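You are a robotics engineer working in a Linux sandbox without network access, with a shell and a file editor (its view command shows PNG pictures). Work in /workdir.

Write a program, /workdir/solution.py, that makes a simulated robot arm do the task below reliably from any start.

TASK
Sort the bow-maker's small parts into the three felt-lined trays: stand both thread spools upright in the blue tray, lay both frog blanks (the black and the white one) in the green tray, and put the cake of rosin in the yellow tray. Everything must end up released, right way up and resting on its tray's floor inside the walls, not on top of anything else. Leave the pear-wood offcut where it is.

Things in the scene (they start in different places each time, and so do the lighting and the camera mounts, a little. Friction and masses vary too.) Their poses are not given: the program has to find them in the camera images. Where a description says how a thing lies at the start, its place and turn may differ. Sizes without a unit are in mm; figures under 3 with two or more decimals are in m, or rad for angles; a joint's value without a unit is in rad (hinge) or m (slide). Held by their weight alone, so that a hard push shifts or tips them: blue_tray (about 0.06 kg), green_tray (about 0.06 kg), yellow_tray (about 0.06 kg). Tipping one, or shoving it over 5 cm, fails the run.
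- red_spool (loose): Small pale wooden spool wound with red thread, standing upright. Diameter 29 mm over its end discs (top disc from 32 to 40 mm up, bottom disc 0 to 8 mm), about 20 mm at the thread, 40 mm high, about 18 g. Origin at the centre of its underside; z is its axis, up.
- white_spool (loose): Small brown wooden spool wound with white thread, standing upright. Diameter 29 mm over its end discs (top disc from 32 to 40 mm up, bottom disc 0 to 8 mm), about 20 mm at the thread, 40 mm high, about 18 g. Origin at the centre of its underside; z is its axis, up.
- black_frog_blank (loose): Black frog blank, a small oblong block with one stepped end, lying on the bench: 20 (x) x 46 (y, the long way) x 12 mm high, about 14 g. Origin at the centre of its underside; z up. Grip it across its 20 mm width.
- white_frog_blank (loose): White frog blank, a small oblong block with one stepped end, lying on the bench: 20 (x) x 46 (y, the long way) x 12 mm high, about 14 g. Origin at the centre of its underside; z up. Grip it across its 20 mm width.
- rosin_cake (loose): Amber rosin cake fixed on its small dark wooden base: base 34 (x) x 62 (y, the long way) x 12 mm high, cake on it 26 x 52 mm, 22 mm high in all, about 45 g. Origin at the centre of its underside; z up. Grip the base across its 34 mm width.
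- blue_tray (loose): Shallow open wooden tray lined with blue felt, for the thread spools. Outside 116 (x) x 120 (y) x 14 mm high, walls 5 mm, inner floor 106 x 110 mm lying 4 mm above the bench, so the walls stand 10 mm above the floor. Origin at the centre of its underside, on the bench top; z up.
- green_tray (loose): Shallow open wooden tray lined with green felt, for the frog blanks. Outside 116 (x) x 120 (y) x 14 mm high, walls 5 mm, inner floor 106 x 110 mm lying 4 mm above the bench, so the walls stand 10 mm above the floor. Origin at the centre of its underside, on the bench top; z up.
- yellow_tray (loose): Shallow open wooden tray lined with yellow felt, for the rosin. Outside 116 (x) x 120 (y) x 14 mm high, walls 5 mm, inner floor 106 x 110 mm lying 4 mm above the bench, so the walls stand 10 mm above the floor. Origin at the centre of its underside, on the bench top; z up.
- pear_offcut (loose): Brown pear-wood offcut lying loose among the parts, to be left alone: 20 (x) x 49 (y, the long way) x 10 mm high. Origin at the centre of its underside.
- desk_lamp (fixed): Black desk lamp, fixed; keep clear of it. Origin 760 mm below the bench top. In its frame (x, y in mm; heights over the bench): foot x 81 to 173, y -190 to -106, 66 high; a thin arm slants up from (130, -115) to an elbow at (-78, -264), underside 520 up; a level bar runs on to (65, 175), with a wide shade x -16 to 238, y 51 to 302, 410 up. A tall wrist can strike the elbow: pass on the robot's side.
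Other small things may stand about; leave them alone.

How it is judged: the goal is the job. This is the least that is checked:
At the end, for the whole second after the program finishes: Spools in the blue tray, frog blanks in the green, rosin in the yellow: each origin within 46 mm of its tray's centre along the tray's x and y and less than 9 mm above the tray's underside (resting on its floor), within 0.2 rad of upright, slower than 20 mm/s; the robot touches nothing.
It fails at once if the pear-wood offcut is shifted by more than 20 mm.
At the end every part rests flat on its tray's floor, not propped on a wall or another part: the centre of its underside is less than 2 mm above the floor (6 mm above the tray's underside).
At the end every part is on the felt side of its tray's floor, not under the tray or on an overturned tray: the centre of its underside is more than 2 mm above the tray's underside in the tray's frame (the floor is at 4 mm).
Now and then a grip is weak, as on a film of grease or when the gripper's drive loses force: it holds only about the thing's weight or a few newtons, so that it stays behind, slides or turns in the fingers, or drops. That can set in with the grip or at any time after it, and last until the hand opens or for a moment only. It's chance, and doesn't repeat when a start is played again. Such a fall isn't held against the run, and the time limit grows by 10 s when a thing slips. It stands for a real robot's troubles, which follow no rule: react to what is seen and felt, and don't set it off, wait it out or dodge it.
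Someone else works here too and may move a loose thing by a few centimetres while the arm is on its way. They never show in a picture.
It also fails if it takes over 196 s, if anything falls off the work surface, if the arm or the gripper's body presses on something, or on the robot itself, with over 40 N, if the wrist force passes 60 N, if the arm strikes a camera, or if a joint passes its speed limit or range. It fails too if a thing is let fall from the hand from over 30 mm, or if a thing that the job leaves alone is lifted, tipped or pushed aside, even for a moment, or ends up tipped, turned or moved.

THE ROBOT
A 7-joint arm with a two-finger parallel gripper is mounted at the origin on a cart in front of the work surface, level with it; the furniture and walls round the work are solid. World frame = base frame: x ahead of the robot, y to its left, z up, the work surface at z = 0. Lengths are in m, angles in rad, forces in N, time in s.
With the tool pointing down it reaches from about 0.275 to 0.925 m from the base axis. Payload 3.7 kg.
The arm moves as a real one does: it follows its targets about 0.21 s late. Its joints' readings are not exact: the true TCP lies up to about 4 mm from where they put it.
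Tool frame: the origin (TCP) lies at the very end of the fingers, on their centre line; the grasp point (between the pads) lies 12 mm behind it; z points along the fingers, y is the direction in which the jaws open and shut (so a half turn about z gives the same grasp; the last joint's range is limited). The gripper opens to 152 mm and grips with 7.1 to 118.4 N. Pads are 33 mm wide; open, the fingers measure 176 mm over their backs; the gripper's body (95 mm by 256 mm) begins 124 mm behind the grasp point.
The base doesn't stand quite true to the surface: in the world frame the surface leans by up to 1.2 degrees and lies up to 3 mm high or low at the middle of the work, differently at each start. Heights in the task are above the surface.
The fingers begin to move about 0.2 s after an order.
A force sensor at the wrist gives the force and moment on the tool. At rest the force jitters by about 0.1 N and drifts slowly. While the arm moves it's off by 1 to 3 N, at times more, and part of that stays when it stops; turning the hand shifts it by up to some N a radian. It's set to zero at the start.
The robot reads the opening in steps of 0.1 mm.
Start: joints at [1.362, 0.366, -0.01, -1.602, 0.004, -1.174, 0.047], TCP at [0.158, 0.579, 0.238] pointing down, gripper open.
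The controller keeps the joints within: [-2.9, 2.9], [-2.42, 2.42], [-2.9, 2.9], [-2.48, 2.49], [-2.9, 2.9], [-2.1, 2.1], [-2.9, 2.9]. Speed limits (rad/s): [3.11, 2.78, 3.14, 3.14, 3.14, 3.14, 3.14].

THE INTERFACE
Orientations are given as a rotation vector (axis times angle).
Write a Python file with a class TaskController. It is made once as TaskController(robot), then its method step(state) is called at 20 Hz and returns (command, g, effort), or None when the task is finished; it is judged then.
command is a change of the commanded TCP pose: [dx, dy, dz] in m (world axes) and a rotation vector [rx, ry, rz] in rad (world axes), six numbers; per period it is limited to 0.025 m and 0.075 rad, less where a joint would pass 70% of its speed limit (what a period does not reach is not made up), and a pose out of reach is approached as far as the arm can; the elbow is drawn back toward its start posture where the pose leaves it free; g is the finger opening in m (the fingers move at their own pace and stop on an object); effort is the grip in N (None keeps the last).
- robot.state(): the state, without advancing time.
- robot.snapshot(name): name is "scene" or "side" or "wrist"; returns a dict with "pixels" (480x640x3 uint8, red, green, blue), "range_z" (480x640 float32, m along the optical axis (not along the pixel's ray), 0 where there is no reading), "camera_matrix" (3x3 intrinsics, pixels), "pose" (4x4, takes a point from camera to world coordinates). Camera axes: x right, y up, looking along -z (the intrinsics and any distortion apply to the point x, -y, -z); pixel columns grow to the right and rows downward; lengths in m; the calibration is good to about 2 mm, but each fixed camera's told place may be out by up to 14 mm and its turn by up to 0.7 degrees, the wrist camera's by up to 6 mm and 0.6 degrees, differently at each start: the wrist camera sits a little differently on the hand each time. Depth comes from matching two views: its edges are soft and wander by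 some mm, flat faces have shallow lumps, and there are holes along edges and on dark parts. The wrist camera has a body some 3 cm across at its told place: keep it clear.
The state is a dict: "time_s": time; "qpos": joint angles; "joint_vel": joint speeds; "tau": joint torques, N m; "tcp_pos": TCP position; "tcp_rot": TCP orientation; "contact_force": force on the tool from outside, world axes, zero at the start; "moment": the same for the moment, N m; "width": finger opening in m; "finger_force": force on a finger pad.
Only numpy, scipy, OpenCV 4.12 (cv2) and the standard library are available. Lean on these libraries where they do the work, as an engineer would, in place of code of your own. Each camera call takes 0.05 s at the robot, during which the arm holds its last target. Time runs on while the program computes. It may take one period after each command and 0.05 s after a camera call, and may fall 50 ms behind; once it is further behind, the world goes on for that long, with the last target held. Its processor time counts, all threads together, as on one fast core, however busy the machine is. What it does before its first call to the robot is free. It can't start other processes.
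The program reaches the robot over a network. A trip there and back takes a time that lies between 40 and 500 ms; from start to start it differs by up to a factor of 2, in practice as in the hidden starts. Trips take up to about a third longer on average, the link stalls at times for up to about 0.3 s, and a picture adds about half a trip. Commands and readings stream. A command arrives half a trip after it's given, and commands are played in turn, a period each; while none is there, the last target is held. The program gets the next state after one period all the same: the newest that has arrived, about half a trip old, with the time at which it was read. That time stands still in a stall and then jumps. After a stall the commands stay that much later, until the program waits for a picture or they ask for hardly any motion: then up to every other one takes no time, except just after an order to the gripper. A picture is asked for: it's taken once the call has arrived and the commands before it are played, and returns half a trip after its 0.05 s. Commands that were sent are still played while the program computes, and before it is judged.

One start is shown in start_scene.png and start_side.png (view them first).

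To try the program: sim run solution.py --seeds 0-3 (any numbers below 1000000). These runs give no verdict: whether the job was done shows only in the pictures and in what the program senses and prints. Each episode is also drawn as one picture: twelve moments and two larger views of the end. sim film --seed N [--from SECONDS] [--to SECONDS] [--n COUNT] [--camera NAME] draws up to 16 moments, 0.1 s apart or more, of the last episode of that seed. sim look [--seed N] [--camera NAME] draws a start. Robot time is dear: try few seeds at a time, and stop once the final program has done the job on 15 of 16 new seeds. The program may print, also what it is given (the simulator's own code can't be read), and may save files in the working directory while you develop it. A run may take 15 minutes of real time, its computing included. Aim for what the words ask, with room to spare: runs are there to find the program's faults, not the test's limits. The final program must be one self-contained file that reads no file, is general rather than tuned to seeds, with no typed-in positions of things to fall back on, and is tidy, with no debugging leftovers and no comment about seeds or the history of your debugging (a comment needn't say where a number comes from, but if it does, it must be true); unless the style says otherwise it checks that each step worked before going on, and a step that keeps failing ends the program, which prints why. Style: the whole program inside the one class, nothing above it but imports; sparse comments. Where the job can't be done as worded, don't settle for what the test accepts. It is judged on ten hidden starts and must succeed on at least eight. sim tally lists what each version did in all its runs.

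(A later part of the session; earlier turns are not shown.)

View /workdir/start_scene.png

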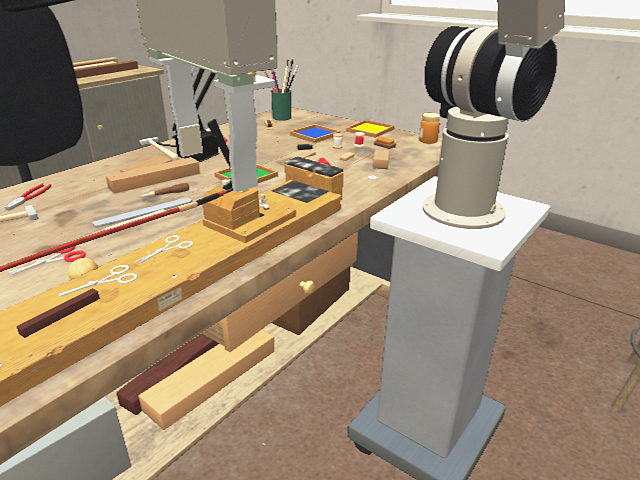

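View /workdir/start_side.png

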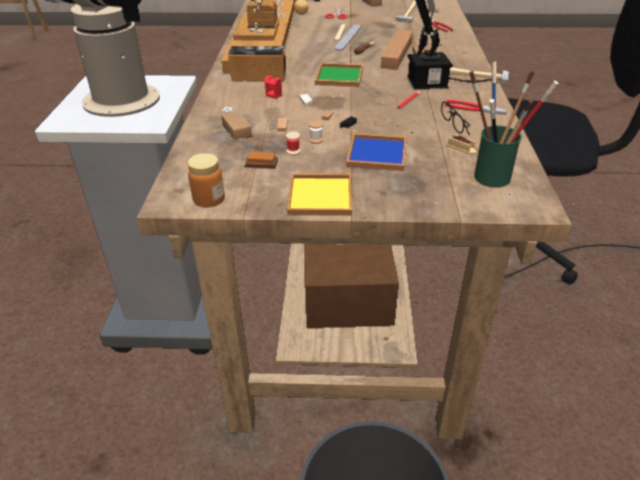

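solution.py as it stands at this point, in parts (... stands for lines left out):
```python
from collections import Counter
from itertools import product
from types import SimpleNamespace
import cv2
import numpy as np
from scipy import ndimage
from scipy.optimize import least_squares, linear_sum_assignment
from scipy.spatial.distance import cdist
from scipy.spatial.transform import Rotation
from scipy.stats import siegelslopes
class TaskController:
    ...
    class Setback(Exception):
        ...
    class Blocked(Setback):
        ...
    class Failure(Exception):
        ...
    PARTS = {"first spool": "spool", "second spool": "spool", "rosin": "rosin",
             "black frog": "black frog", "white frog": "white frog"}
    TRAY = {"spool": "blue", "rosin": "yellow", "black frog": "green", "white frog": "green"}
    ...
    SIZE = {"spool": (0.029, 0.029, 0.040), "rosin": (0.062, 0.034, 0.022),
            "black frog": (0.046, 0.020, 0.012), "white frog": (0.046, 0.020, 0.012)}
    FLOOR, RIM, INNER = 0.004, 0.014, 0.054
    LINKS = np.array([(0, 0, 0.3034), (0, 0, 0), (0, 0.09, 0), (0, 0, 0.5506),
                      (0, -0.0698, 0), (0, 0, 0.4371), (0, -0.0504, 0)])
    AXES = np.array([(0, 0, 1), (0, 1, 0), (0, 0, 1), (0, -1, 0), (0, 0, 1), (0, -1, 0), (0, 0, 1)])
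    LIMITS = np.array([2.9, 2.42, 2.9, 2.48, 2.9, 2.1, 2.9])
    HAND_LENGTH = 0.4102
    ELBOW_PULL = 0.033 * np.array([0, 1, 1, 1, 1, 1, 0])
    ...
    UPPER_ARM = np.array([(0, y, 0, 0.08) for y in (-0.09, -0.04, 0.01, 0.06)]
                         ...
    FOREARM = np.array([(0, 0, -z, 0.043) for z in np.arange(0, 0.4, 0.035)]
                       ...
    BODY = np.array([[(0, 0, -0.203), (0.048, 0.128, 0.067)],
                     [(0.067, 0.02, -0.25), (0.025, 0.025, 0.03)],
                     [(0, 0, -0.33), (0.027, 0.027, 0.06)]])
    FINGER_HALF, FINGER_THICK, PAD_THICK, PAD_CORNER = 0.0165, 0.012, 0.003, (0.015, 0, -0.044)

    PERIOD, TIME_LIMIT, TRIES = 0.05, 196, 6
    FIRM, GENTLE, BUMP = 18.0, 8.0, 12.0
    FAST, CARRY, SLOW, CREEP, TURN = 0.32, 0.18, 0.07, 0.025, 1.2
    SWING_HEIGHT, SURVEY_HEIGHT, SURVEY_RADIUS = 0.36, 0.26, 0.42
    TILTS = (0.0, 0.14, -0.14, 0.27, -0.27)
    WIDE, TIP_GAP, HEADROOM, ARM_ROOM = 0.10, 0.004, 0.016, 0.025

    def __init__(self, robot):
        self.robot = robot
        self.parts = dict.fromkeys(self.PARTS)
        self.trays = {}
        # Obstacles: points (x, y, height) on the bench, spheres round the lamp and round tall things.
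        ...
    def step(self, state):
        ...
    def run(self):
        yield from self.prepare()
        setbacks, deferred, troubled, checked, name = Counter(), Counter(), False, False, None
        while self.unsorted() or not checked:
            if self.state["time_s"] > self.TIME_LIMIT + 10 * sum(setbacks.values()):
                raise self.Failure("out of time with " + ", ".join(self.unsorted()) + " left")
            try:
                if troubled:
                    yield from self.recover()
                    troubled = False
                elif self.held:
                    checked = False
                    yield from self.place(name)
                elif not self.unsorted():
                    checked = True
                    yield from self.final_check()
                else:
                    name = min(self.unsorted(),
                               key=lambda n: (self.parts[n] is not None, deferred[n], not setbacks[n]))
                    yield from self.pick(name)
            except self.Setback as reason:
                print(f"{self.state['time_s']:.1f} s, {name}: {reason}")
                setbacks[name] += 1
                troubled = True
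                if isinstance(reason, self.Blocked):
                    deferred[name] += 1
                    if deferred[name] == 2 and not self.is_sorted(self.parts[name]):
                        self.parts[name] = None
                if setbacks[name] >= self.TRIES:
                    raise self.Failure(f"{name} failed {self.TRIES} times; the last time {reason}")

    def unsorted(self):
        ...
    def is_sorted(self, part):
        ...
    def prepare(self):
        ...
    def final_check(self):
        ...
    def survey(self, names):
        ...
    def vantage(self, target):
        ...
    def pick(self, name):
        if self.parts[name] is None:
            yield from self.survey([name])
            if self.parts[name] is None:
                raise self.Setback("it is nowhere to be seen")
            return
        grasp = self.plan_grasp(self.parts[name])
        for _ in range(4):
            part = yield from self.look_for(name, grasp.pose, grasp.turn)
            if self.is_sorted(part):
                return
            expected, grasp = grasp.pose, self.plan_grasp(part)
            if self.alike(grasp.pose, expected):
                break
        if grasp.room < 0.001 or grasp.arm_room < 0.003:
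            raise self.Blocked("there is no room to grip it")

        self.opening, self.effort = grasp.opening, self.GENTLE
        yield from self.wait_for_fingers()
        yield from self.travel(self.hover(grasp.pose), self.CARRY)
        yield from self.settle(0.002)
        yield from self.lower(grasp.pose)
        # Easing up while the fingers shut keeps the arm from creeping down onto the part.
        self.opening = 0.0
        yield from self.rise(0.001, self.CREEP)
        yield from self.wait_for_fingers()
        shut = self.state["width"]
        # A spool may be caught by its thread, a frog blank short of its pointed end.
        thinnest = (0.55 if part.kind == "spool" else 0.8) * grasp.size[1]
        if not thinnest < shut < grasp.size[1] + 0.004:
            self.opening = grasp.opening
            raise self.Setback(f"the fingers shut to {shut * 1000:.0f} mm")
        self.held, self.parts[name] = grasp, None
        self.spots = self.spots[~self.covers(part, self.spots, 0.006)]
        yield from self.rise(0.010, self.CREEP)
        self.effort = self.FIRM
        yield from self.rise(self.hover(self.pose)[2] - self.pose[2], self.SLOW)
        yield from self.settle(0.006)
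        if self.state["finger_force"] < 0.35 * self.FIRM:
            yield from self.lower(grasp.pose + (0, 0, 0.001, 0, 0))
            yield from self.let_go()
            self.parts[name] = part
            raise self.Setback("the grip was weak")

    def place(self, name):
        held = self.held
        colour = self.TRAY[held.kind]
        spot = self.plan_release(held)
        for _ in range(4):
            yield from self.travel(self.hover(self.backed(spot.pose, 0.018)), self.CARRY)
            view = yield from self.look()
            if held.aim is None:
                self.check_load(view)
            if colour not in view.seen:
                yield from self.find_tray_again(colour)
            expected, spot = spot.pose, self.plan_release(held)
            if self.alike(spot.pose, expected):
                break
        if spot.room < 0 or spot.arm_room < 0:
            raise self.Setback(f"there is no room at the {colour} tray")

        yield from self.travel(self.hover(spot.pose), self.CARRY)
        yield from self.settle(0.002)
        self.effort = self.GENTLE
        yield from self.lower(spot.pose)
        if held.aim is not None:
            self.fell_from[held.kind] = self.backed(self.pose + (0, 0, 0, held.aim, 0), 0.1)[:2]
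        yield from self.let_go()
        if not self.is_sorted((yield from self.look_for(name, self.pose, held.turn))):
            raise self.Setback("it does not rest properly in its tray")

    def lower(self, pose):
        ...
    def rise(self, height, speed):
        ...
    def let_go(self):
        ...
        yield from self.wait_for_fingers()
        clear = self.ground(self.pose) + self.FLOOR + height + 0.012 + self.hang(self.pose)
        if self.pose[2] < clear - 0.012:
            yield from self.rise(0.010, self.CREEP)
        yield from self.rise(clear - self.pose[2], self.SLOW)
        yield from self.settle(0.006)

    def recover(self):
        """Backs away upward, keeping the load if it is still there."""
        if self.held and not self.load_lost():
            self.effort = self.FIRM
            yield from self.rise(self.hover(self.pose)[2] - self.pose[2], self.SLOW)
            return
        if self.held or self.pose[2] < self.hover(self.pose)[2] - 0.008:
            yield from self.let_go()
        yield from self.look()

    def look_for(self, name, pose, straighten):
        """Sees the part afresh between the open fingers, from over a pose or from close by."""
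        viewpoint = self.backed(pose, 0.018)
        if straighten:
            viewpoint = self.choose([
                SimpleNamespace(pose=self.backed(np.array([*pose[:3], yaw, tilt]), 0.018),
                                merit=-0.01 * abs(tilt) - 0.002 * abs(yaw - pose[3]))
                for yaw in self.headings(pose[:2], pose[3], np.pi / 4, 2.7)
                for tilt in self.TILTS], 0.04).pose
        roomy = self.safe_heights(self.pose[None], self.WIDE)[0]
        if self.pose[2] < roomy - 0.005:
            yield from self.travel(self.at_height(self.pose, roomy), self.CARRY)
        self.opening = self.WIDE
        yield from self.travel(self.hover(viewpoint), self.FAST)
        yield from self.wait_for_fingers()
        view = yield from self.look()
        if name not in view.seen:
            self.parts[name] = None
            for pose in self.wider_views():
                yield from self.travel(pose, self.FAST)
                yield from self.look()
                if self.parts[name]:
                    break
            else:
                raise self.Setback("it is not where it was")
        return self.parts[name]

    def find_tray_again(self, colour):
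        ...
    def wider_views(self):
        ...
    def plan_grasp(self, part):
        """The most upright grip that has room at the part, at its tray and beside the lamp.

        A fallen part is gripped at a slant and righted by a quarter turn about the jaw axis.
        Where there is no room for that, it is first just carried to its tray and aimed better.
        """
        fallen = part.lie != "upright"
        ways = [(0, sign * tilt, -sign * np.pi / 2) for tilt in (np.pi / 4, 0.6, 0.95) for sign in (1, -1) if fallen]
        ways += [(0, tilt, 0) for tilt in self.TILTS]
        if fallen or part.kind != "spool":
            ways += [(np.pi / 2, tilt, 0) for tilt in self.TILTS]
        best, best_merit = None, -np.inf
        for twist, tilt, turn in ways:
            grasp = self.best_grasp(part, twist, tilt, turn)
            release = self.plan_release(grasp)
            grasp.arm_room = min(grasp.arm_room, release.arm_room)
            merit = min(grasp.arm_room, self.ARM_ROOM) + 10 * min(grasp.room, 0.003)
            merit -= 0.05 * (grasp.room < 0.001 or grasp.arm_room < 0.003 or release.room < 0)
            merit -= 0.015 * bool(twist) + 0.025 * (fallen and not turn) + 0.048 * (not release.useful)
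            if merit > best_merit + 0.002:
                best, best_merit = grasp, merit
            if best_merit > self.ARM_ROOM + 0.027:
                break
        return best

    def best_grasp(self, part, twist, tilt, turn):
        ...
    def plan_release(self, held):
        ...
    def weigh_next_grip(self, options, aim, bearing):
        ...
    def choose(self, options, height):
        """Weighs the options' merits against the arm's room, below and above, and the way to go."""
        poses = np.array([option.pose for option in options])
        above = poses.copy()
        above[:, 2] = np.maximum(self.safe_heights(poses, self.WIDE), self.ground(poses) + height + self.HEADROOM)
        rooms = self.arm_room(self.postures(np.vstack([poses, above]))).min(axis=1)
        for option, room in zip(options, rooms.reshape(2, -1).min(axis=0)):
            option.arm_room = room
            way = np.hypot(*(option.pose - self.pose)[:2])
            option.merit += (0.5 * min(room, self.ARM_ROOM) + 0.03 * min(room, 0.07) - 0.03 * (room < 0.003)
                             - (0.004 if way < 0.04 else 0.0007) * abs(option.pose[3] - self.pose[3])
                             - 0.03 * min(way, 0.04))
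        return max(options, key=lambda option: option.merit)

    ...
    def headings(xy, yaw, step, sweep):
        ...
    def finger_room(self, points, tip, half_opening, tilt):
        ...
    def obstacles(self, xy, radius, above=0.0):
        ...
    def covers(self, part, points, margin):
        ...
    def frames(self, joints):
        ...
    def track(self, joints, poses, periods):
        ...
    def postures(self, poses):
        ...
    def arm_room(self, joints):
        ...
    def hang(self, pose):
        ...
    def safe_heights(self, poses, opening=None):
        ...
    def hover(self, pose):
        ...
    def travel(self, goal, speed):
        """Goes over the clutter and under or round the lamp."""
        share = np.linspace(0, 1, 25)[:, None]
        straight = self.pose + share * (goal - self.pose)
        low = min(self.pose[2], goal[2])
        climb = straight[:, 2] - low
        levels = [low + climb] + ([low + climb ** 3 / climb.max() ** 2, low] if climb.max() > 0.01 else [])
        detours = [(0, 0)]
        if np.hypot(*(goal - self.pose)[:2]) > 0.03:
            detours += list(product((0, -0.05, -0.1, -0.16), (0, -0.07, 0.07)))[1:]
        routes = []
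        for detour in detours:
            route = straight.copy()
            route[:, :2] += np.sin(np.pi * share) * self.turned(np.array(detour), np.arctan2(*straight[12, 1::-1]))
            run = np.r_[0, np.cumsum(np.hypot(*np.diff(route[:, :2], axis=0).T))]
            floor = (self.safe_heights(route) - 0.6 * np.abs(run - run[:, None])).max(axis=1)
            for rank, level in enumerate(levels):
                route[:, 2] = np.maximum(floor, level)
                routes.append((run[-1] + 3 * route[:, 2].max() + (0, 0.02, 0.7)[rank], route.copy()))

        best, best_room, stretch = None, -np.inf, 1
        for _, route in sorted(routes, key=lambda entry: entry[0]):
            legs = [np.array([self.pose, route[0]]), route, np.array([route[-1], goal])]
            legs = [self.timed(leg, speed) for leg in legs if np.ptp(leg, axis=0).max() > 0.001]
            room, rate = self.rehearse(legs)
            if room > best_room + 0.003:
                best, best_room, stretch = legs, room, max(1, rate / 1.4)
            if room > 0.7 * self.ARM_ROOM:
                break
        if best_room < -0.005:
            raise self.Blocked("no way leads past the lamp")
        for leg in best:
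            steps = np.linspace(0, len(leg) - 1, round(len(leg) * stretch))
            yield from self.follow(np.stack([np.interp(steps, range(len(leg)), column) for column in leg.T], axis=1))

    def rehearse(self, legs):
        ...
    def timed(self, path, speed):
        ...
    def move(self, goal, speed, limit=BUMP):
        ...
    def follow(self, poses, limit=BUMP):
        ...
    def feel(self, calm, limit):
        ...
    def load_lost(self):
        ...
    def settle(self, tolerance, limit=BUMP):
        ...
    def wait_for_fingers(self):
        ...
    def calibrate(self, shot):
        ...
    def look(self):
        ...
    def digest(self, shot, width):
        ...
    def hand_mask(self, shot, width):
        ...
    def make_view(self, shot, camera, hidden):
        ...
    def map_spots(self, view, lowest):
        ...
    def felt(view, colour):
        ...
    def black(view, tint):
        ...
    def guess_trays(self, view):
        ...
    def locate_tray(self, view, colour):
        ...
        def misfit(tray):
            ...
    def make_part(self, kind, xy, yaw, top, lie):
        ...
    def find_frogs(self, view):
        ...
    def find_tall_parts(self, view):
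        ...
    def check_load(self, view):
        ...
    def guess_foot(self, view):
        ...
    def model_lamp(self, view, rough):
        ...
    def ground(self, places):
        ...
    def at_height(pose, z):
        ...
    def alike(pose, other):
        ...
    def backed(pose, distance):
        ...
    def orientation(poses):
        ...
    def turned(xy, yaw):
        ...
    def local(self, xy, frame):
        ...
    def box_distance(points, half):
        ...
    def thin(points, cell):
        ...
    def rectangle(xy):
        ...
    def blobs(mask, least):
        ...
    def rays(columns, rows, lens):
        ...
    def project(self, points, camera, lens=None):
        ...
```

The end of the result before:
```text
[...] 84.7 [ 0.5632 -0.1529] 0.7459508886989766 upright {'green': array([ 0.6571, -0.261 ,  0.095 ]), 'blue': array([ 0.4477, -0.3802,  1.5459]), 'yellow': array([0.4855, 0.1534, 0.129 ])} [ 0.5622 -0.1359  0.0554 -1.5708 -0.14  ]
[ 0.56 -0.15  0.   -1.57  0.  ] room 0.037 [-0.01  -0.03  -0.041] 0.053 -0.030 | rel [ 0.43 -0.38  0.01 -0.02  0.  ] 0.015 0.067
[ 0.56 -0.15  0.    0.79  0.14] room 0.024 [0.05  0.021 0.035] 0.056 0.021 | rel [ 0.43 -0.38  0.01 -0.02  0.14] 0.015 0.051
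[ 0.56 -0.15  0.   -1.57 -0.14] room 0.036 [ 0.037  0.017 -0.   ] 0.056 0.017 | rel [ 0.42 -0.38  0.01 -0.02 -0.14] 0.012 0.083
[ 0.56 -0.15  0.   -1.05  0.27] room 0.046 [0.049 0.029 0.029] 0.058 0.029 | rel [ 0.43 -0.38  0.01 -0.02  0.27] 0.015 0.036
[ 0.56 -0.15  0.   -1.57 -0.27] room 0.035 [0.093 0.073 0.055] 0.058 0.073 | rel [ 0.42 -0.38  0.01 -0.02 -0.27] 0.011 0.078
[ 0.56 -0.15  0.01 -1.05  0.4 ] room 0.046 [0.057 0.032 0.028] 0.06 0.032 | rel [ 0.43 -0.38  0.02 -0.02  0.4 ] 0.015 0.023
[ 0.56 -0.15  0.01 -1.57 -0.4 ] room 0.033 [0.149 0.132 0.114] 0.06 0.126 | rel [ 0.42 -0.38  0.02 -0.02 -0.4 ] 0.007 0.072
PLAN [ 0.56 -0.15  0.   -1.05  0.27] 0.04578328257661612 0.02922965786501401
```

```bash
cd /workdir && cat u.py; cat > t13.py <<'E'
from u import *
import glob,os
P=[];TR=[];L=[]
for f in sorted(glob.glob('d/r_*.pkl'),key=os.path.getmtime)[-32:]:
    d=pickle.load(open(f,'rb'))
    if 'lamp' not in d or len(d['lamp'])<20: continue
    L.append(np.r_[d['lamp'][19,:2],d['lamp'][0,:2]])
    for n in d['notes']:
        if n[1]=='got': P.append((n[2],*n[3][:2]))
    sh=sorted(glob.glob(f[:-4]+'_*.shot'))
    if sh:
        s=pickle.load(open(sh[-1],'rb'));TR+= [t for t in s['before'][1].values()]
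        print(f,len(sh),{k:v.round(2).tolist() for k,v in s['before'][1].items()})
for k in set(p[0] for p in P):
    a=np.array([p[1:] for p in P if p[0]==k]);print(k,len(a),np.percentile(a,[0,10,50,90,100],axis=0).T.round(3).tolist())
print(np.array(L).round(3))
E
python3 t13.py; nproc
```

```text
import numpy as np, cv2, pickle
from scipy.spatial.transform import Rotation as R
def cloud(s):
    K=s['camera_matrix'];z=s['range_z'];v,u=np.mgrid[:480,:640]
    P=np.stack([(u-K[0,2])/K[0,0]*z,-(v-K[1,2])/K[1,1]*z,-z],-1)
    return P@s['pose'][:3,:3].T+s['pose'][:3,3], z>0
def cm(h,lo,hi,ok):
    im=cv2.applyColorMap((np.clip((h-lo)/(hi-lo),0,1)*255).astype(np.uint8),cv2.COLORMAP_TURBO); im[~ok]=0; return im
np.set_printoptions(precision=4,suppress=True,linewidth=170)
def fk(q):
    s=[1,1,1,-1,1,-1,1];off=[(0,0,.3034),(0,0,0),(0,.09,0),(0,0,.5506),(0,-.0698,0),(0,0,.4371),(0,-.0504,0)]
    p=np.zeros(3);M=np.eye(3);F=[]
    for i,a in enumerate('zyzyzyz'):
        p=p+M@off[i];M=M@R.from_euler(a,s[i]*q[i]).as_matrix();F.append((p,M))
    return F
def scat(Q,C,lim,ax,sc=1500):
    (a0,a1),(b0,b1)=lim;im=np.full((int((b1-b0)*sc),int((a1-a0)*sc),3),(200,230,255),np.uint8)
    for t in np.arange(-1,1,.05):
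        x=int((t-a0)*sc);y=int((b1-t)*sc)
        cv2.line(im,(x,0),(x,5000),(255,150,150));cv2.line(im,(0,y),(5000,y),(255,150,150))
        cv2.putText(im,'%.2f'%t,(x,12),0,.4,(0,0,255));cv2.putText(im,'%.2f'%t,(0,y),0,.4,(0,0,255))
    for q,c in zip(Q,C): cv2.circle(im,(int((q[ax[0]]-a0)*sc),int((b1-q[ax[1]])*sc)),1,tuple(int(v) for v in c[::-1]),-1)
    return im

def run(f):
    import glob
    d=pickle.load(open(f,'rb'))
    if not d['shots']: d['shots']=[pickle.load(open(g,'rb')) for g in sorted(glob.glob(f[:-4]+'_*.shot'))]
    return d
d/r_218459736.pkl 36 {'blue': [0.55, 0.17, 3.02], 'green': [0.65, -0.29, 3.05], 'yellow': [0.47, -0.4, 0.01]}
d/r_218760389.pkl 6 {'green': [0.48, 0.11, 3.09], 'blue': [0.48, -0.4, 3.12], 'yellow': [0.62, -0.21, 1.69]}
d/r_218919722.pkl 22 {'green': [0.48, 0.11, 3.09], 'blue': [0.49, -0.41, 3.03], 'yellow': [0.62, -0.21, 1.7]}
d/r_219130185.pkl 10 {'blue': [0.48, -0.4, 3.12], 'yellow': [0.62, -0.21, 1.7], 'green': [0.48, 0.11, 3.08]}
d/r_219189669.pkl 17 {'green': [0.54, -0.39, 3.04], 'yellow': [0.68, -0.19, 1.56], 'blue': [0.53, 0.1, 3.0]}
d/r_219392983.pkl 30 {'yellow': [0.48, 0.12, -0.01], 'blue': [0.5, -0.35, 1.48], 'green': [0.62, -0.19, 1.46]}
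d/r_219392870.pkl 37 {'yellow': [0.48, 0.12, 1.63], 'blue': [0.5, -0.38, 1.5], 'green': [0.62, -0.23, 3.0]}
d/r_219787704.pkl 29 {'blue': [0.5, -0.35, 1.48], 'green': [0.62, -0.19, 1.46], 'yellow': [0.48, 0.12, 0.03]}
d/r_219788844.pkl 26 {'green': [0.54, -0.38, 3.1], 'blue': [0.51, 0.07, 3.02], 'yellow': [0.63, -0.22, 1.67]}
d/r_219788455.pkl 33 {'blue': [0.62, -0.24, 0.12], 'green': [0.49, -0.39, 0.07], 'yellow': [0.52, 0.08, -0.12]}
d/r_219787728.pkl 34 {'yellow': [0.48, 0.11, 1.67], 'blue': [0.5, -0.39, 3.09], 'green': [0.62, -0.23, 2.99]}
d/r_220073885.pkl 28 {'blue': [0.51, 0.07, 3.01], 'yellow': [0.63, -0.22, 1.67], 'green': [0.54, -0.38, 3.09]}
d/r_220291580.pkl 24 {'yellow': [0.54, 0.16, 3.11], 'green': [0.53, -0.41, 0.0], 'blue': [0.68, -0.19, 3.0]}
d/r_220291771.pkl 22 {'blue': [0.5, -0.37, 1.53], 'yellow': [0.49, 0.11, 0.07], 'green': [0.68, -0.22, 0.1]}
d/r_220291584.pkl 27 {'blue': [0.5, 0.11, 3.09], 'green': [0.46, -0.4, 0.03], 'yellow': [0.68, -0.25, 0.02]}
d/r_220291585.pkl 25 {'yellow': [0.67, -0.18, 1.65], 'blue': [0.54, 0.18, 3.02], 'green': [0.51, -0.37, 0.03]}
d/r_220445124.pkl 21 {'yellow': [0.59, -0.27, 0.07], 'blue': [0.44, -0.4, 1.45], 'green': [0.54, 0.15, 3.01]}
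d/r_220444760.pkl 25 {'yellow': [0.64, -0.19, 1.51], 'green': [0.44, -0.39, 0.16], 'blue': [0.48, 0.15, 3.13]}
d/r_220455419.pkl 30 {'green': [0.65, -0.24, 3.06], 'blue': [0.54, 0.16, 3.03], 'yellow': [0.51, -0.4, 1.51]}
d/r_220452656.pkl 27 {'yellow': [0.64, -0.23, 3.01], 'green': [0.5, 0.15, 0.09], 'blue': [0.53, -0.41, 1.63]}
d/r_220774170.pkl 25 {'green': [0.54, -0.38, 3.1], 'blue': [0.51, 0.07, 3.02], 'yellow': [0.63, -0.22, 1.68]}
d/r_221150455.pkl 22 {'green': [0.66, -0.26, 0.1], 'blue': [0.45, -0.38, 1.55], 'yellow': [0.49, 0.15, 0.13]}
rosin 31 [[0.384, 0.421, 0.44, 0.479, 0.562], [-0.281, -0.268, -0.222, -0.015, 0.034]]
white frog 22 [[0.406, 0.433, 0.488, 0.566, 0.571], [-0.363, -0.266, -0.208, -0.094, -0.005]]
first spool 45 [[0.429, 0.442, 0.495, 0.517, 0.554], [-0.382, -0.254, -0.039, 0.077, 0.089]]
black frog 25 [[0.402, 0.438, 0.451, 0.549, 0.621], [-0.274, -0.25, -0.147, -0.04, -0.011]]
second spool 23 [[0.394, 0.406, 0.429, 0.493, 0.563], [-0.304, -0.294, -0.212, -0.023, 0.022]]
[[ 0.572 -0.013  0.765  0.156]
 [ 0.578 -0.02   0.76   0.159]
 [ 0.577 -0.018  0.761  0.16 ]
 [ 0.575 -0.018  0.761  0.159]
 [ 0.58  -0.026  0.755  0.16 ]
 [ 0.581 -0.02   0.76   0.162]
 [ 0.58  -0.026  0.755  0.16 ]
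 [ 0.572 -0.017  0.761  0.155]
 [ 0.625 -0.072  0.74   0.156]
 [ 0.576 -0.024  0.755  0.158]
 [ 0.581 -0.036  0.747  0.159]
 [ 0.578 -0.03   0.751  0.159]
 [ 0.581 -0.036  0.747  0.159]
 [ 0.573 -0.022  0.759  0.155]
 [ 0.57  -0.016  0.756  0.16 ]
 [ 0.582 -0.027  0.76   0.155]
 [ 0.57  -0.016  0.755  0.161]
 [ 0.579 -0.032  0.751  0.157]
 [ 0.574 -0.018  0.759  0.158]
 [ 0.582 -0.026  0.761  0.157]
 [ 0.579 -0.031  0.751  0.158]
 [ 0.579 -0.025  0.758  0.158]
 [ 0.576 -0.019  0.761  0.158]
 [ 0.578 -0.027  0.757  0.156]
 [ 0.574 -0.018  0.76   0.159]
 [ 0.578 -0.02   0.763  0.156]
 [ 0.57  -0.017  0.755  0.16 ]
 [ 0.566 -0.013  0.757  0.157]
 [ 0.582 -0.023  0.761  0.16 ]
 [ 0.579 -0.031  0.751  0.158]
 [ 0.582 -0.024  0.761  0.158]]
4
```

```bash
cd /workdir && cat > kin.py <<'E'
import os;os.environ['OMP_NUM_THREADS']=os.environ['OPENBLAS_NUM_THREADS']='1'
from u import *
import sys,glob,copy,io,contextlib,time,importlib
from types import SimpleNamespace as NS
T=importlib.import_module(os.environ.get('MOD','solution')).TaskController
D=pickle.load(open('d/r_221150455.pkl','rb'));S=pickle.load(open(sorted(glob.glob('d/r_221150455_*.shot'))[-1],'rb'))
ST=min(D['log'],key=lambda l:abs(l[0]['time_s']-8.5))
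class K(T):
    def __init__(s,seed):
        super().__init__(None);g=s.g=np.random.default_rng(seed)
        s.home=D['log'][0][0]['qpos'];s.pose=ST[1].copy();s.rotation=s.orientation(s.pose);s.opening=0.;s.q=ST[0]['qpos'].copy()
        s.lamp=D['lamp'].copy();s.lamp[:,:2]+=g.uniform((-.016,-.012),(.002,.012))
        pl=[(g.uniform(.47,.56),g.uniform(.07,.18)),(g.uniform(.58,.69),g.uniform(-.29,-.17)),(g.uniform(.43,.55),g.uniform(-.41,-.35))]
        while np.abs(np.subtract(pl[1],pl[2])).max()<.13: pl[1]=(g.uniform(.58,.69),g.uniform(-.29,-.17))
        s.trays={c:np.array([*pl[i],g.uniform(-.15,.15)]) for c,i in zip(('blue','green','yellow'),g.permutation(3))}
        sp=S['spots'].astype(float);s.static=sp[(sp[:,0]>.76)|(sp[:,0]<.34)|(sp[:,1]>.25)]
        s.true={};xs=[]
        for n,k in list(s.PARTS.items())+[('off','black frog')]:
            while True:
                xy=g.uniform((.38,-.32),(.61,.05))
                if all(np.abs(xy-t[:2]).max()>.095 for t in s.trays.values()) and all(np.hypot(*(xy-o))>.065 for o in xs): break
            xs.append(xy);s.true[n]=s.make_part(k,xy,g.uniform(0,3.14),s.SIZE[k][2],'upright')
        s.start={n:p.xy.round(3).tolist() for n,p in s.true.items()};s.carry=None;s.w=0;s.t=9.;s.qs=[];s.looks=0
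    def prepare(s):
        yield from s.look()
    def final_check(s):
        yield np.zeros(6)
    def check_load(s,v): pass
    def look(s):
        yield from s.settle(.003)
        for _ in range(10): yield np.zeros(6)
        s.looks+=1;pts=[s.static]
        for n,p in s.true.items():
            if n==s.carry: continue
            G=np.stack(np.meshgrid(np.arange(-.5,.501,.1)*p.size[0],np.arange(-.5,.501,.1)*p.size[1]),-1).reshape(-1,2)
            if p.kind=='spool': G=G[np.hypot(*G.T)<.0146]
            pts.append(np.c_[p.xy+s.turned(G,p.yaw),np.full(len(G),p.top)])
            if n!='off': q=copy.deepcopy(p);q.xy=q.xy+s.g.normal(0,.0007,2);q.yaw+=s.g.normal(0,.02);s.parts[n]=q
        s.spots=np.vstack(pts);tall=s.thin(s.spots[s.spots[:,2]>.045],.02);s.bulk=np.c_[tall,np.full(len(tall),.012)]
        return NS(seen=set(s.trays)|set(s.true))
    def place(s,n):
        s.carry=n;yield from super().place(n)
    def let_go(s):
        if s.carry:
            p=s.true[s.carry];p.xy=s.pose[:2]+s.orientation(s.pose).apply(s.held.offset)[:2];p.yaw+=s.pose[3]-s.held.pose[3];p.top=p.size[2]+.004;s.carry=None
        yield from super().let_go()
    def tick(s):
        s.q=s.track(s.track(s.q[None],s.pose[None],1),s.pose[None],0)[0];s.t+=.05;s.qs.append(s.q)
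        w=s.opening
        for n,p in s.true.items():
            if w==0 and n!='off' and np.hypot(*(p.xy-s.pose[:2]))<.025 and s.pose[2]<p.top+.003: w=s.held.size[1] if s.held else p.size[1]
        if s.held: w=s.held.size[1]
        return s.step(dict(time_s=s.t,qpos=s.q,joint_vel=np.zeros(7),tcp_pos=s.pose[:3],tcp_rot=s.orientation(s.pose).as_rotvec(),contact_force=np.zeros(3),width=w,finger_force=s.effort))
    def settle(s,*a,**k):
        for _ in range(8): yield np.zeros(6)
    def wait_for_fingers(s):
        for _ in range(8): yield np.zeros(6)
def one(seed):
    c=K(seed);o=io.StringIO();t0=time.process_time()
    with contextlib.redirect_stdout(o):
        while c.tick() is not None: pass
    q=np.array(c.qs[::3]);c.bulk=c.bulk[:0];r=np.concatenate([c.arm_room(q[i:i+30])[:,0] for i in range(0,len(q),30)])
    return seed,o.getvalue(),r.min(),9+r.argmin()*.15,c.t,c.start,c.looks
if __name__=='__main__':
    from multiprocessing import Pool
    rs=Pool(4).map(one,range(int(sys.argv[1]),int(sys.argv[2])),1)
    for seed,o,r,tr,t,st,l in rs:
        L=o.strip().split('\n')
        if len(L)>1 or r<.004: print(seed,'room %.3f at %.1f T %.0f'%(r,tr,t),len(L)-1,L[0],st.get(L[0].split(', ')[-1].split(':')[0]),'|',L[-1][:30])
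    print('done',sum('Done' in r[1] for r in rs),'/',len(rs),'room',np.percentile([r[2] for r in rs],[0,5,25,50]),'T',np.percentile([r[4] for r in rs],[50,95,100]),'looks',np.mean([r[6] for r in rs]))
E
time python3 kin.py 0 120
```

```text
0 room 0.004 at 146.5 T 189 11 62.2 s, rosin: no way leads past the lamp [0.529, -0.092] | Stopped: rosin failed 6 times;
1 room 0.004 at 96.5 T 127 6 84.4 s, white frog: the fingers shut to 20 mm [0.601, -0.052] | Stopped: white frog failed 6 t
2 room 0.020 at 18.8 T 85 6 47.2 s, rosin: no way leads past the lamp [0.585, -0.033] | Stopped: rosin failed 6 times;
3 room 0.001 at 76.8 T 102 0 Done: every part was seen resting in its tray. None | Done: every part was seen rest
11 room -0.006 at 84.5 T 94 6 83.6 s, white frog: there is no room to grip it [0.588, -0.062] | Stopped: white frog failed 6 t
12 room -0.005 at 65.8 T 101 6 67.7 s, black frog: no way leads past the lamp [0.595, -0.08] | Stopped: black frog failed 6 t
15 room 0.018 at 45.4 T 123 6 46.8 s, rosin: no way leads past the lamp [0.556, -0.03] | Stopped: rosin failed 6 times;
16 room 0.008 at 81.8 T 93 6 12.6 s, first spool: there is no room to grip it [0.6, 0.044] | Stopped: first spool failed 6 
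17 room 0.027 at 72.3 T 94 6 51.7 s, rosin: the fingers shut to 34 mm [0.592, -0.018] | Stopped: rosin failed 6 times;
22 room -0.010 at 89.0 T 89 6 84.5 s, white frog: no way leads past the lamp [0.597, -0.056] | Stopped: white frog failed 6 t
27 room -0.006 at 53.4 T 108 1 52.4 s, rosin: no way leads past the lamp [0.562, -0.153] | Done: every part was seen rest
31 room -0.008 at 136.6 T 148 3 96.3 s, white frog: the fingers shut to 20 mm [0.576, -0.068] | Done: every part was seen rest
39 room 0.012 at 37.6 T 122 6 78.4 s, black frog: the fingers shut to 20 mm [0.565, -0.034] | Stopped: black frog failed 6 t
42 room -0.005 at 135.9 T 145 2 94.5 s, white frog: there is no room to grip it [0.572, -0.061] | Done: every part was seen rest
56 room 0.006 at 73.8 T 142 6 90.2 s, white frog: the fingers shut to 20 mm [0.569, 0.011] | Stopped: white frog failed 6 t
57 room -0.024 at 111.0 T 142 6 71.7 s, black frog: no way leads past the lamp [0.587, -0.003] | Stopped: black frog failed 6 t
58 room -0.018 at 87.1 T 87 6 79.6 s, white frog: no way leads past the lamp [0.593, -0.005] | Stopped: white frog failed 6 t
59 room -0.025 at 118.0 T 138 6 91.5 s, white frog: there is no room to grip it [0.598, 0.034] | Stopped: white frog failed 6 t
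61 room 0.005 at 47.9 T 96 6 49.2 s, rosin: there is no room to grip it [0.577, -0.065] | Stopped: rosin failed 6 times;
62 room -0.006 at 83.2 T 120 6 99.0 s, white frog: no way leads past the lamp [0.568, -0.024] | Stopped: white frog failed 6 t
68 room -0.005 at 109.8 T 119 6 85.0 s, white frog: no way leads past the lamp [0.577, -0.025] | Stopped: white frog failed 6 t
69 room -0.004 at 75.8 T 113 0 Done: every part was seen resting in its tray. None | Done: every part was seen rest
75 room 0.012 at 82.0 T 96 6 95.1 s, white frog: no way leads past the lamp [0.481, 0.039] | Stopped: white frog failed 6 t
78 room 0.013 at 99.9 T 115 6 71.0 s, black frog: the fingers shut to 20 mm [0.585, 0.021] | Stopped: black frog failed 6 t
79 room -0.005 at 87.8 T 95 6 63.3 s, black frog: no way leads past the lamp [0.521, -0.021] | Stopped: black frog failed 6 t
84 room 0.014 at 65.8 T 128 6 85.1 s, white frog: the fingers shut to 20 mm [0.563, -0.013] | Stopped: white frog failed 6 t
85 room 0.021 at 54.3 T 112 6 69.2 s, black frog: the fingers shut to 20 mm [0.526, 0.003] | Stopped: black frog failed 6 t
89 room 0.028 at 75.9 T 87 6 27.9 s, second spool: no way leads past the lamp [0.595, -0.075] | Stopped: second spool failed 6
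92 room 0.001 at 82.8 T 89 6 61.6 s, black frog: no way leads past the lamp [0.608, 0.01] | Stopped: black frog failed 6 t
93 room 0.021 at 29.2 T 96 6 53.0 s, rosin: the fingers shut to 34 mm [0.541, -0.029] | Stopped: rosin failed 6 times;
94 room -0.005 at 48.4 T 100 0 Done: every part was seen resting in its tray. None | Done: every part was seen rest
95 room 0.018 at 80.5 T 94 6 51.7 s, rosin: the fingers shut to 34 mm [0.562, -0.034] | Stopped: rosin failed 6 times;
98 room 0.020 at 35.4 T 111 6 67.8 s, black frog: the fingers shut to 20 mm [0.6, 0.003] | Stopped: black frog failed 6 t
100 room -0.007 at 66.9 T 97 11 30.3 s, second spool: there is no room to grip it [0.609, 0.042] | Stopped: second spool failed 6
101 room -0.021 at 93.0 T 93 6 45.9 s, rosin: no way leads past the lamp [0.603, -0.009] | Stopped: rosin failed 6 times;
103 room -0.001 at 94.2 T 96 6 48.8 s, rosin: there is no room to grip it [0.592, -0.08] | Stopped: rosin failed 6 times;
116 room 0.020 at 62.9 T 128 6 84.7 s, white frog: the fingers shut to 20 mm [0.539, -0.035] | Stopped: white frog failed 6 t
118 room 0.018 at 92.5 T 99 6 55.9 s, rosin: the fingers shut to 34 mm [0.608, 0.0] | Stopped: rosin failed 6 times;
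done 88 / 120 room [-0.0252 -0.007   0.0085  0.0177] T [ 98.275  128.5575 189.45  ] looks 18.258333333333333

real	3m21.712s
user	12m16.724s
sys	0m46.273s
```

```bash
cd /workdir && cat > t14.py <<'E'
from u import *
import glob,os
im=np.full((800,700,3),255,np.uint8);px=lambda p:(int((p[0]-.25)*1300),int((.22-p[1])*1150))
col={'spool':(0,0,255),'rosin':(0,160,255),'black frog':(0,0,0),'white frog':(255,100,0)};seen=[]
for f in sorted(glob.glob('d/r_*.pkl'),key=os.path.getmtime):
    try: d=run(f)
    except Exception: continue
    first={}
    for s in d['shots'][:12]:
        if 'before' not in s: continue
        for n,p in s['before'][0].items():
            if p is not None and n not in first: first[n]=p
    for p in first.values():
        if not any(np.hypot(*(p.xy-o))<.004 and k==p.kind for o,k in seen):
            seen.append((p.xy,p.kind));cv2.circle(im,px(p.xy),5,col[p.kind],-1)
cv2.circle(im,px((.577,-.024)),20,(0,150,0),2)
for x in np.arange(.3,.8,.1): cv2.putText(im,'%.1f'%x,px((x,.2)),0,.5,0);cv2.line(im,px((x,1)),px((x,-1)),(200,200,200))
for y in np.arange(-.4,.21,.1): cv2.putText(im,'%.1f'%y,px((.25,y)),0,.5,0);cv2.line(im,px((0,y)),px((1,y)),(200,200,200))
cv2.imwrite('m.png',im);print(len(seen))
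E
python3 t14.py; sim look --seed 100 --camera side
```

View /workdir/m.png

```text
99
picture: /workdir/pics/look_8.png
```

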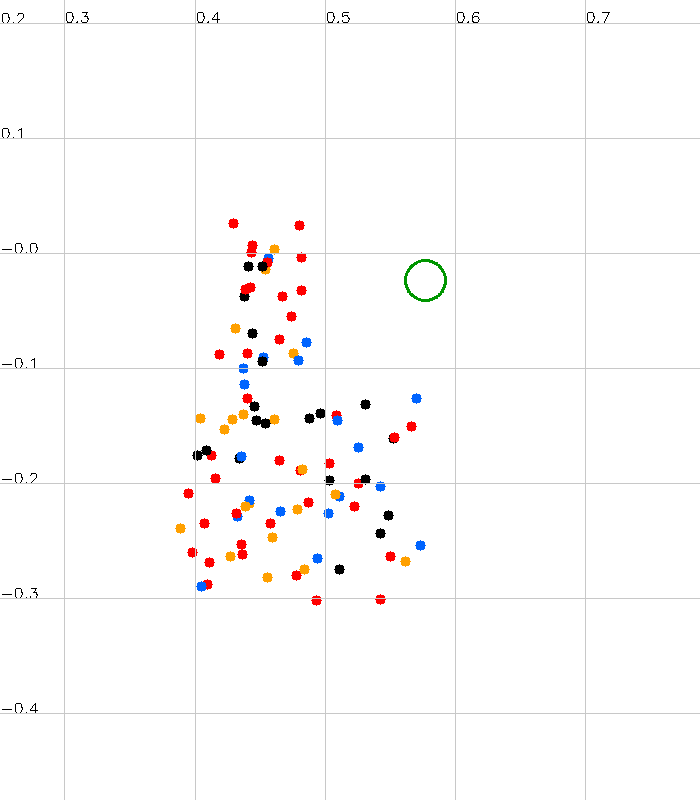

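```bash
cd /workdir && cp solution.py sol_v19.py && python3 - <<'E'
s=open('kin.py').read()
s=s.replace("""                xy=g.uniform((.38,-.32),(.61,.05))
""","""                xy=g.uniform((.39,-.31),(.58,.035))
                if n!='off' and g.random()<.35: xy=g.uniform((.45,-.18),(.58,.035))
                if xy[0]>.49 and xy[1]>-.12: continue
                if g.random()<.2: a=g.uniform(0,6.3);xy=xy+.035*np.array([np.cos(a),np.sin(a)])
""")
s=s.replace("w=s.held.size[1] if s.held else p.size[1]","w=p.size[1] if abs(np.sin(p.yaw-s.pose[3]))<.7 else p.size[0]")
open('kin.py','w').write(s)
exec(open('ed.py').read())
rep("""        if np.hypot(*(goal - self.pose)[:2]) > 0.03:
            detours""","""        if np.hypot(*(goal - self.pose)[:2]) > 0.03 or np.abs(goal - self.pose)[3:].max() > 0.1:
            detours""")
rep("""        above = poses.copy()
        above[:, 2] = np.maximum(self.safe_heights(poses, self.WIDE), self.ground(poses) + height + self.HEADROOM)
        rooms = self.arm_room(self.postures(np.vstack([poses, above]))).min(axis=1)
        for option, room in zip(options, rooms.reshape(2, -1).min(axis=0)):
""","""        above = poses.copy()
        above[:, 2] = np.maximum(self.safe_heights(poses, self.WIDE), self.ground(poses) + height + self.HEADROOM)
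        looking = [self.backed(pose, self.STANDOFF) for pose in above]
        rooms = self.arm_room(self.postures(np.vstack([poses, above, looking]))).min(axis=1)
        for option, room in zip(options, rooms.reshape(3, -1).min(axis=0)):
""")
s=s.replace("spot.pose, 0.018)","spot.pose, self.STANDOFF)").replace("self.backed(pose, 0.018)","self.backed(pose, self.STANDOFF)").replace("yaw, tilt]), 0.018)","yaw, tilt]), self.STANDOFF)")
rep("WIDE, TIP_GAP, HEADROOM, ARM_ROOM = 0.10, 0.004, 0.016, 0.025","WIDE, STANDOFF, TIP_GAP, HEADROOM, ARM_ROOM = 0.10, 0.018, 0.004, 0.016, 0.025")
rep("""        ways += [(0, tilt, 0) for tilt in self.TILTS]
        if fallen or part.kind != "spool":
            ways += [(np.pi / 2, tilt, 0) for tilt in self.TILTS]
""","""        tilts = self.TILTS
        if np.hypot(*(part.xy - self.pose[:2])) < 0.04:
            # A change of tilt could take the wrist to the other side of the lamp.
            tilts = sorted(tilts, key=lambda tilt: abs(tilt - self.pose[4]))
        ways += [(0, tilt, 0) for tilt in tilts]
        if fallen or part.kind != "spool":
            ways += [(np.pi / 2, tilt, 0) for tilt in tilts]
""")
save()
E
grep -n "0.018" solution.py; (MOD=sol_v19 python3 kin.py 0 100; python3 kin.py 0 100)
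```

```text
60:    WIDE, STANDOFF, TIP_GAP, HEADROOM, ARM_ROOM = 0.10, 0.018, 0.004, 0.016, 0.025
937:        for blob in self.blobs(view.valid & (view.height > 0.0185), 200):
954:            elif wooden and 0.036 < top and 0.018 < width and length < 0.035:
1030:        return np.hypot(*(pose - other)[:2]) < 0.018 and abs(pose[3] - other[3]) < 0.6
12 room 0.002 at 66.6 T 96 0 Done: every part was seen resting in its tray. None | Done: every part was seen rest
14 room 0.002 at 93.3 T 93 6 50.1 s, rosin: no way leads past the lamp [0.548, -0.145] | Stopped: rosin failed 6 times;
31 room 0.001 at 88.5 T 89 6 84.0 s, white frog: no way leads past the lamp [0.55, -0.137] | Stopped: white frog failed 6 t
37 room -0.009 at 87.3 T 87 6 82.9 s, white frog: no way leads past the lamp [0.563, -0.127] | Stopped: white frog failed 6 t
91 room -0.006 at 86.7 T 92 6 13.0 s, first spool: no way leads past the lamp [0.558, -0.146] | Stopped: first spool failed 6 
93 room 0.002 at 65.1 T 100 0 Done: every part was seen resting in its tray. None | Done: every part was seen rest
done 96 / 100 room [-0.009   0.0023  0.0153  0.0188] T [ 98.075  102.2125 107.    ] looks 16.21
93 room 0.002 at 65.1 T 100 0 Done: every part was seen resting in its tray. None | Done: every part was seen rest
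done 100 / 100 room [0.0017 0.0125 0.0174 0.0205] T [ 98.25  101.905 111.9  ] looks 16.04
```

```bash
cd /workdir && python3 - <<'E'
exec(open('ed.py').read())
rep("setbacks, deferred, troubled, checked, name = Counter(), Counter(), False, False, None","setbacks, deferred, trouble, checked, name = Counter(), Counter(), None, False, None")
rep("""                if troubled:
                    yield from self.recover()
                    troubled = False
""","""                if trouble:
                    yield from self.recover(trouble)
                    trouble = None
""")
rep("                troubled = True\n","                trouble = reason\n")
rep("""    def recover(self):
        \"\"\"Backs away upward, keeping the load if it is still there.\"\"\"""","""    def recover(self, trouble):
        \"\"\"Backs away upward, keeping the load if it is still there; if blocked, starts from afar.\"\"\"""")
rep("""            yield from self.let_go()
        yield from self.look()
""","""            yield from self.let_go()
        if isinstance(trouble, self.Blocked):
            self.opening = 0.0
            yield from self.travel(self.vantage(self.pose[:2]), self.FAST)
        yield from self.look()
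""")
save()
E
time python3 kin.py 100 500
```

```text
278 room -0.000 at 56.1 T 101 0 Done: every part was seen resting in its tray. None | Done: every part was seen rest
285 room 0.024 at 75.6 T 110 6 30.6 s, second spool: there is no room to grip it [0.411, -0.085] | Stopped: second spool failed 6
302 room 0.004 at 94.3 T 102 0 Done: every part was seen resting in its tray. None | Done: every part was seen rest
306 room 0.019 at 24.8 T 97 6 28.3 s, second spool: no way leads past the lamp [0.465, 0.031] | Stopped: second spool failed 6
374 room -0.002 at 58.2 T 102 0 Done: every part was seen resting in its tray. None | Done: every part was seen rest
406 room -0.001 at 47.9 T 101 0 Done: every part was seen resting in its tray. None | Done: every part was seen rest
438 room -0.001 at 62.9 T 97 0 Done: every part was seen resting in its tray. None | Done: every part was seen rest
done 398 / 400 room [-0.0015  0.0109  0.0171  0.0195] T [ 97.95 102.35 113.85] looks 16.0975

real	7m28.621s
user	28m33.848s
sys	1m0.761s
```

```bash
cd /workdir && cat > k2.py <<'E'
from kin import *
class V(K):
    def plan_grasp(s,p):
        g=super().plan_grasp(p);print('%.1f'%s.t,p.kind,p.xy.round(3),'grasp',g.pose.round(3),'%.3f %.3f'%(g.room,g.arm_room));return g
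    def travel(s,goal,sp):
        try: yield from super().travel(goal,sp)
        except s.Blocked:
            print('BLOCK',s.pose.round(3),goal.round(3),s.q.round(2),s.arm_room(s.postures(np.array([s.pose,goal]))).round(3),s.held is not None);raise
c=V(int(sys.argv[1]));print(c.start,c.trays)
while c.tick() is not None: pass
E
python3 k2.py 306 | head -40; python3 k2.py 285 | head -20
```

```text
{'first spool': [0.449, -0.244], 'second spool': [0.465, 0.031], 'rosin': [0.505, -0.147], 'black frog': [0.395, -0.048], 'white frog': [0.433, -0.176], 'off': [0.538, -0.272]} {'blue': array([ 0.6867, -0.1881,  0.0202]), 'green': array([ 0.5477, -0.4088, -0.0817]), 'yellow': array([0.4834, 0.1646, 0.1334])}
10.0 spool [ 0.448 -0.244] grasp [ 0.448 -0.244  0.006 -0.524 -0.14 ] 0.016 0.016
12.4 spool [ 0.448 -0.244] grasp [ 0.448 -0.244  0.006 -0.524  0.14 ] 0.014 0.022
27.8 spool [0.465 0.031] grasp [ 0.465  0.031  0.008 -0.262  0.27 ] 0.030 0.016
BLOCK [ 0.694 -0.203  0.062  0.02   0.14 ] [ 0.447  0.036  0.06  -0.262  0.27 ] [-0.28  0.64  0.03 -1.61  0.03 -0.76 -0.31] [[0.022 0.094]
 [0.128 0.105]] False
28.3 s, second spool: no way leads past the lamp
30.9 rosin [ 0.505 -0.148] grasp [ 0.505 -0.148  0.006 -1.144  0.14 ] 0.017 0.036
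33.6 rosin [ 0.506 -0.148] grasp [ 0.506 -0.148  0.006 -1.156  0.14 ] 0.018 0.028
48.8 black frog [ 0.395 -0.049] grasp [ 0.395 -0.049  0.004 -0.363  0.   ] 0.057 0.090
51.7 black frog [ 0.394 -0.048] grasp [ 0.394 -0.048  0.004 -0.346  0.   ] 0.057 0.088
66.3 white frog [ 0.433 -0.175] grasp [ 0.433 -0.175  0.004  1.282  0.   ] 0.059 0.075
69.5 white frog [ 0.433 -0.177] grasp [ 0.433 -0.177  0.004  1.26   0.   ] 0.058 0.065
83.6 spool [0.464 0.031] grasp [0.464 0.031 0.006 0.    0.14 ] 0.034 0.021
86.6 spool [0.465 0.03 ] grasp [ 0.465  0.03   0.008  1.833 -0.27 ] 0.048 0.016
89.9 spool [0.464 0.032] grasp [ 0.464  0.032  0.008  1.833 -0.27 ] 0.046 0.016
BLOCK [ 0.464  0.032  0.052  1.833 -0.27 ] [ 0.671 -0.14   0.052 -1.551 -0.27 ] [ 0.59  0.47 -0.28 -2.14 -0.26 -0.59 -1.28] [[0.038 0.1  ]
 [0.014 0.028]] True
95.6 s, second spool: no way leads past the lamp
BLOCK [ 0.464  0.032  0.052  1.833 -0.27 ] [ 0.671 -0.14   0.052 -1.551 -0.27 ] [ 0.59  0.47 -0.28 -2.14 -0.26 -0.59 -1.28] [[0.038 0.1  ]
 [0.014 0.028]] True
95.9 s, second spool: no way leads past the lamp
BLOCK [ 0.464  0.032  0.052  1.833 -0.27 ] [ 0.671 -0.14   0.052 -1.551 -0.27 ] [ 0.59  0.47 -0.28 -2.14 -0.26 -0.59 -1.28] [[0.038 0.1  ]
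 [0.014 0.028]] True
96.1 s, second spool: no way leads past the lamp
BLOCK [ 0.464  0.032  0.052  1.833 -0.27 ] [ 0.671 -0.14   0.052 -1.551 -0.27 ] [ 0.59  0.47 -0.29 -2.14 -0.26 -0.59 -1.28] [[0.038 0.1  ]
 [0.014 0.028]] True
96.4 s, second spool: no way leads past the lamp
BLOCK [ 0.464  0.032  0.052  1.833 -0.27 ] [ 0.671 -0.14   0.052 -1.551 -0.27 ] [ 0.59  0.47 -0.29 -2.14 -0.26 -0.59 -1.28] [[0.038 0.1  ]
 [0.014 0.028]] True
96.6 s, second spool: no way leads past the lamp
Stopped: second spool failed 6 times; the last time no way leads past the lamp.
{'first spool': [0.424, -0.014], 'second spool': [0.411, -0.085], 'rosin': [0.505, -0.194], 'black frog': [0.385, -0.21], 'white frog': [0.431, -0.152], 'off': [0.578, -0.303]} {'blue': array([0.5565, 0.075 , 0.0688]), 'green': array([ 0.6151, -0.181 ,  0.0151]), 'yellow': array([ 0.4598, -0.3627,  0.0293])}
10.0 spool [ 0.424 -0.014] grasp [ 0.424 -0.014  0.008 -0.785  0.27 ] 0.021 0.048
12.9 spool [ 0.425 -0.014] grasp [ 0.425 -0.014  0.008 -0.785  0.27 ] 0.021 0.048
27.5 spool [ 0.411 -0.085] grasp [ 0.411 -0.085  0.008 -0.785  0.27 ] 0.025 -0.001
30.6 spool [ 0.411 -0.085] grasp [ 0.411 -0.085  0.008 -0.785  0.27 ] 0.024 -0.001
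30.6 s, second spool: there is no room to grip it
32.7 rosin [ 0.505 -0.194] grasp [ 0.505 -0.194  0.006  0.492  0.14 ] 0.019 0.054
35.3 rosin [ 0.505 -0.194] grasp [ 0.505 -0.194  0.006  0.488  0.14 ] 0.019 0.054
49.2 black frog [ 0.386 -0.209] grasp [ 0.386 -0.209  0.006  0.675  0.14 ] 0.018 0.065
51.7 black frog [ 0.385 -0.209] grasp [ 0.385 -0.209  0.006  0.691  0.14 ] 0.018 0.067
65.8 white frog [ 0.431 -0.152] grasp [ 0.431 -0.152  0.006  0.081  0.14 ] 0.023 0.032
69.1 white frog [ 0.43  -0.151] grasp [ 0.43  -0.151  0.006  0.052  0.14 ] 0.022 0.032
83.5 spool [ 0.411 -0.085] grasp [ 0.411 -0.085  0.008  1.309  0.27 ] 0.055 -0.001
85.9 spool [ 0.41  -0.084] grasp [ 0.41  -0.084  0.008  1.309  0.27 ] 0.055 -0.001
85.9 s, second spool: there is no room to grip it
88.9 spool [ 0.411 -0.084] grasp [ 0.411 -0.084  0.008 -1.047  0.27 ] 0.061 -0.001
92.0 spool [ 0.41  -0.084] grasp [ 0.41  -0.084  0.008 -1.047  0.27 ] 0.060 -0.001
92.0 s, second spool: there is no room to grip it
94.6 spool [ 0.411 -0.085] grasp [ 0.411 -0.085  0.008  0.524  0.27 ] 0.073 -0.001
97.9 spool [ 0.412 -0.084] grasp [ 0.412 -0.084  0.008  0.524  0.27 ] 0.074 -0.001
```

```bash
cd /workdir && python3 - <<'E'
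exec(open('ed.py').read())
rep("product((0, -0.05, -0.1, -0.16), (0, -0.07, 0.07))","product((0, -0.05, -0.1, -0.16), (0, -0.07, 0.07, -0.15))")
rep("TILTS = (0.0, 0.14, -0.14, 0.27, -0.27)","TILTS = (0.0, 0.14, -0.14, 0.27, -0.27, 0.4)")
rep("            merit -= 0.015 * bool(twist) + 0.025 * (fallen and not turn) + 0.048 * (not release.useful)\n",
"            merit -= 0.015 * bool(twist) + 0.012 * (tilt > 0.3 and not turn)\n            merit -= 0.025 * (fallen and not turn) + 0.048 * (not release.useful)\n")
save()
E
python3 k2.py 306 | tail -12; python3 k2.py 285 | tail -12; time python3 kin.py 500 800
```

```text
{'first spool': [0.449, -0.244], 'second spool': [0.465, 0.031], 'rosin': [0.505, -0.147], 'black frog': [0.395, -0.048], 'white frog': [0.433, -0.176], 'off': [0.538, -0.272]} {'blue': array([ 0.6867, -0.1881,  0.0202]), 'green': array([ 0.5477, -0.4088, -0.0817]), 'yellow': array([0.4834, 0.1646, 0.1334])}
10.0 spool [ 0.448 -0.244] grasp [ 0.448 -0.244  0.006 -0.524 -0.14 ] 0.016 0.016
12.4 spool [ 0.448 -0.244] grasp [ 0.448 -0.244  0.006 -0.524  0.14 ] 0.014 0.022
27.8 spool [0.465 0.031] grasp [ 0.465  0.031  0.008 -0.262  0.27 ] 0.030 0.016
31.4 spool [0.464 0.031] grasp [ 0.464  0.031  0.006 -0.262  0.14 ] 0.031 0.021
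48.0 rosin [ 0.505 -0.148] grasp [ 0.505 -0.148  0.006  1.967 -0.14 ] 0.017 0.022
50.5 rosin [ 0.504 -0.148] grasp [ 0.504 -0.148  0.008  1.988 -0.27 ] 0.016 0.056
65.1 black frog [ 0.394 -0.047] grasp [ 0.394 -0.047  0.004 -0.341  0.   ] 0.066 0.084
68.8 black frog [ 0.395 -0.049] grasp [ 0.395 -0.049  0.004 -0.317  0.   ] 0.065 0.087
83.6 white frog [ 0.433 -0.176] grasp [ 0.433 -0.176  0.004  1.282  0.   ] 0.059 0.075
86.8 white frog [ 0.434 -0.174] grasp [ 0.434 -0.174  0.004  1.27   0.   ] 0.059 0.064
Done: every part was seen resting in its tray.
{'first spool': [0.424, -0.014], 'second spool': [0.411, -0.085], 'rosin': [0.505, -0.194], 'black frog': [0.385, -0.21], 'white frog': [0.431, -0.152], 'off': [0.578, -0.303]} {'blue': array([0.5565, 0.075 , 0.0688]), 'green': array([ 0.6151, -0.181 ,  0.0151]), 'yellow': array([ 0.4598, -0.3627,  0.0293])}
10.0 spool [ 0.424 -0.014] grasp [ 0.424 -0.014  0.008 -0.785  0.27 ] 0.021 0.048
12.9 spool [ 0.425 -0.014] grasp [ 0.425 -0.014  0.008 -0.785  0.27 ] 0.021 0.048
27.5 spool [ 0.411 -0.085] grasp [ 0.411 -0.085  0.01  -1.047  0.4  ] 0.033 0.027
30.8 spool [ 0.411 -0.085] grasp [ 0.411 -0.085  0.01  -1.047  0.4  ] 0.033 0.027
46.4 rosin [ 0.505 -0.193] grasp [ 0.505 -0.193  0.006  0.475  0.14 ] 0.019 0.059
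49.1 rosin [ 0.505 -0.194] grasp [ 0.505 -0.194  0.006  0.451  0.14 ] 0.020 0.055
63.0 black frog [ 0.384 -0.209] grasp [ 0.384 -0.209  0.006  0.652  0.14 ] 0.017 0.065
65.5 black frog [ 0.385 -0.209] grasp [ 0.385 -0.209  0.006  0.682  0.14 ] 0.017 0.067
79.6 white frog [ 0.431 -0.152] grasp [ 0.431 -0.152  0.006  0.08   0.14 ] 0.072 0.033
82.9 white frog [ 0.431 -0.153] grasp [ 0.431 -0.153  0.006  0.071  0.14 ] 0.073 0.032
Done: every part was seen resting in its tray.
504 room -0.003 at 46.5 T 47 6 40.8 s, second spool: there is no room at the blue tray [0.422, -0.058] | Stopped: second spool failed 6
695 room 0.004 at 47.9 T 97 0 Done: every part was seen resting in its tray. None | Done: every part was seen rest
done 299 / 300 room [-0.0025  0.0145  0.0178  0.0196] T [ 97.85   102.3525 107.    ] looks 16.03

real	5m47.241s
user	21m38.578s
sys	0m42.660s
```

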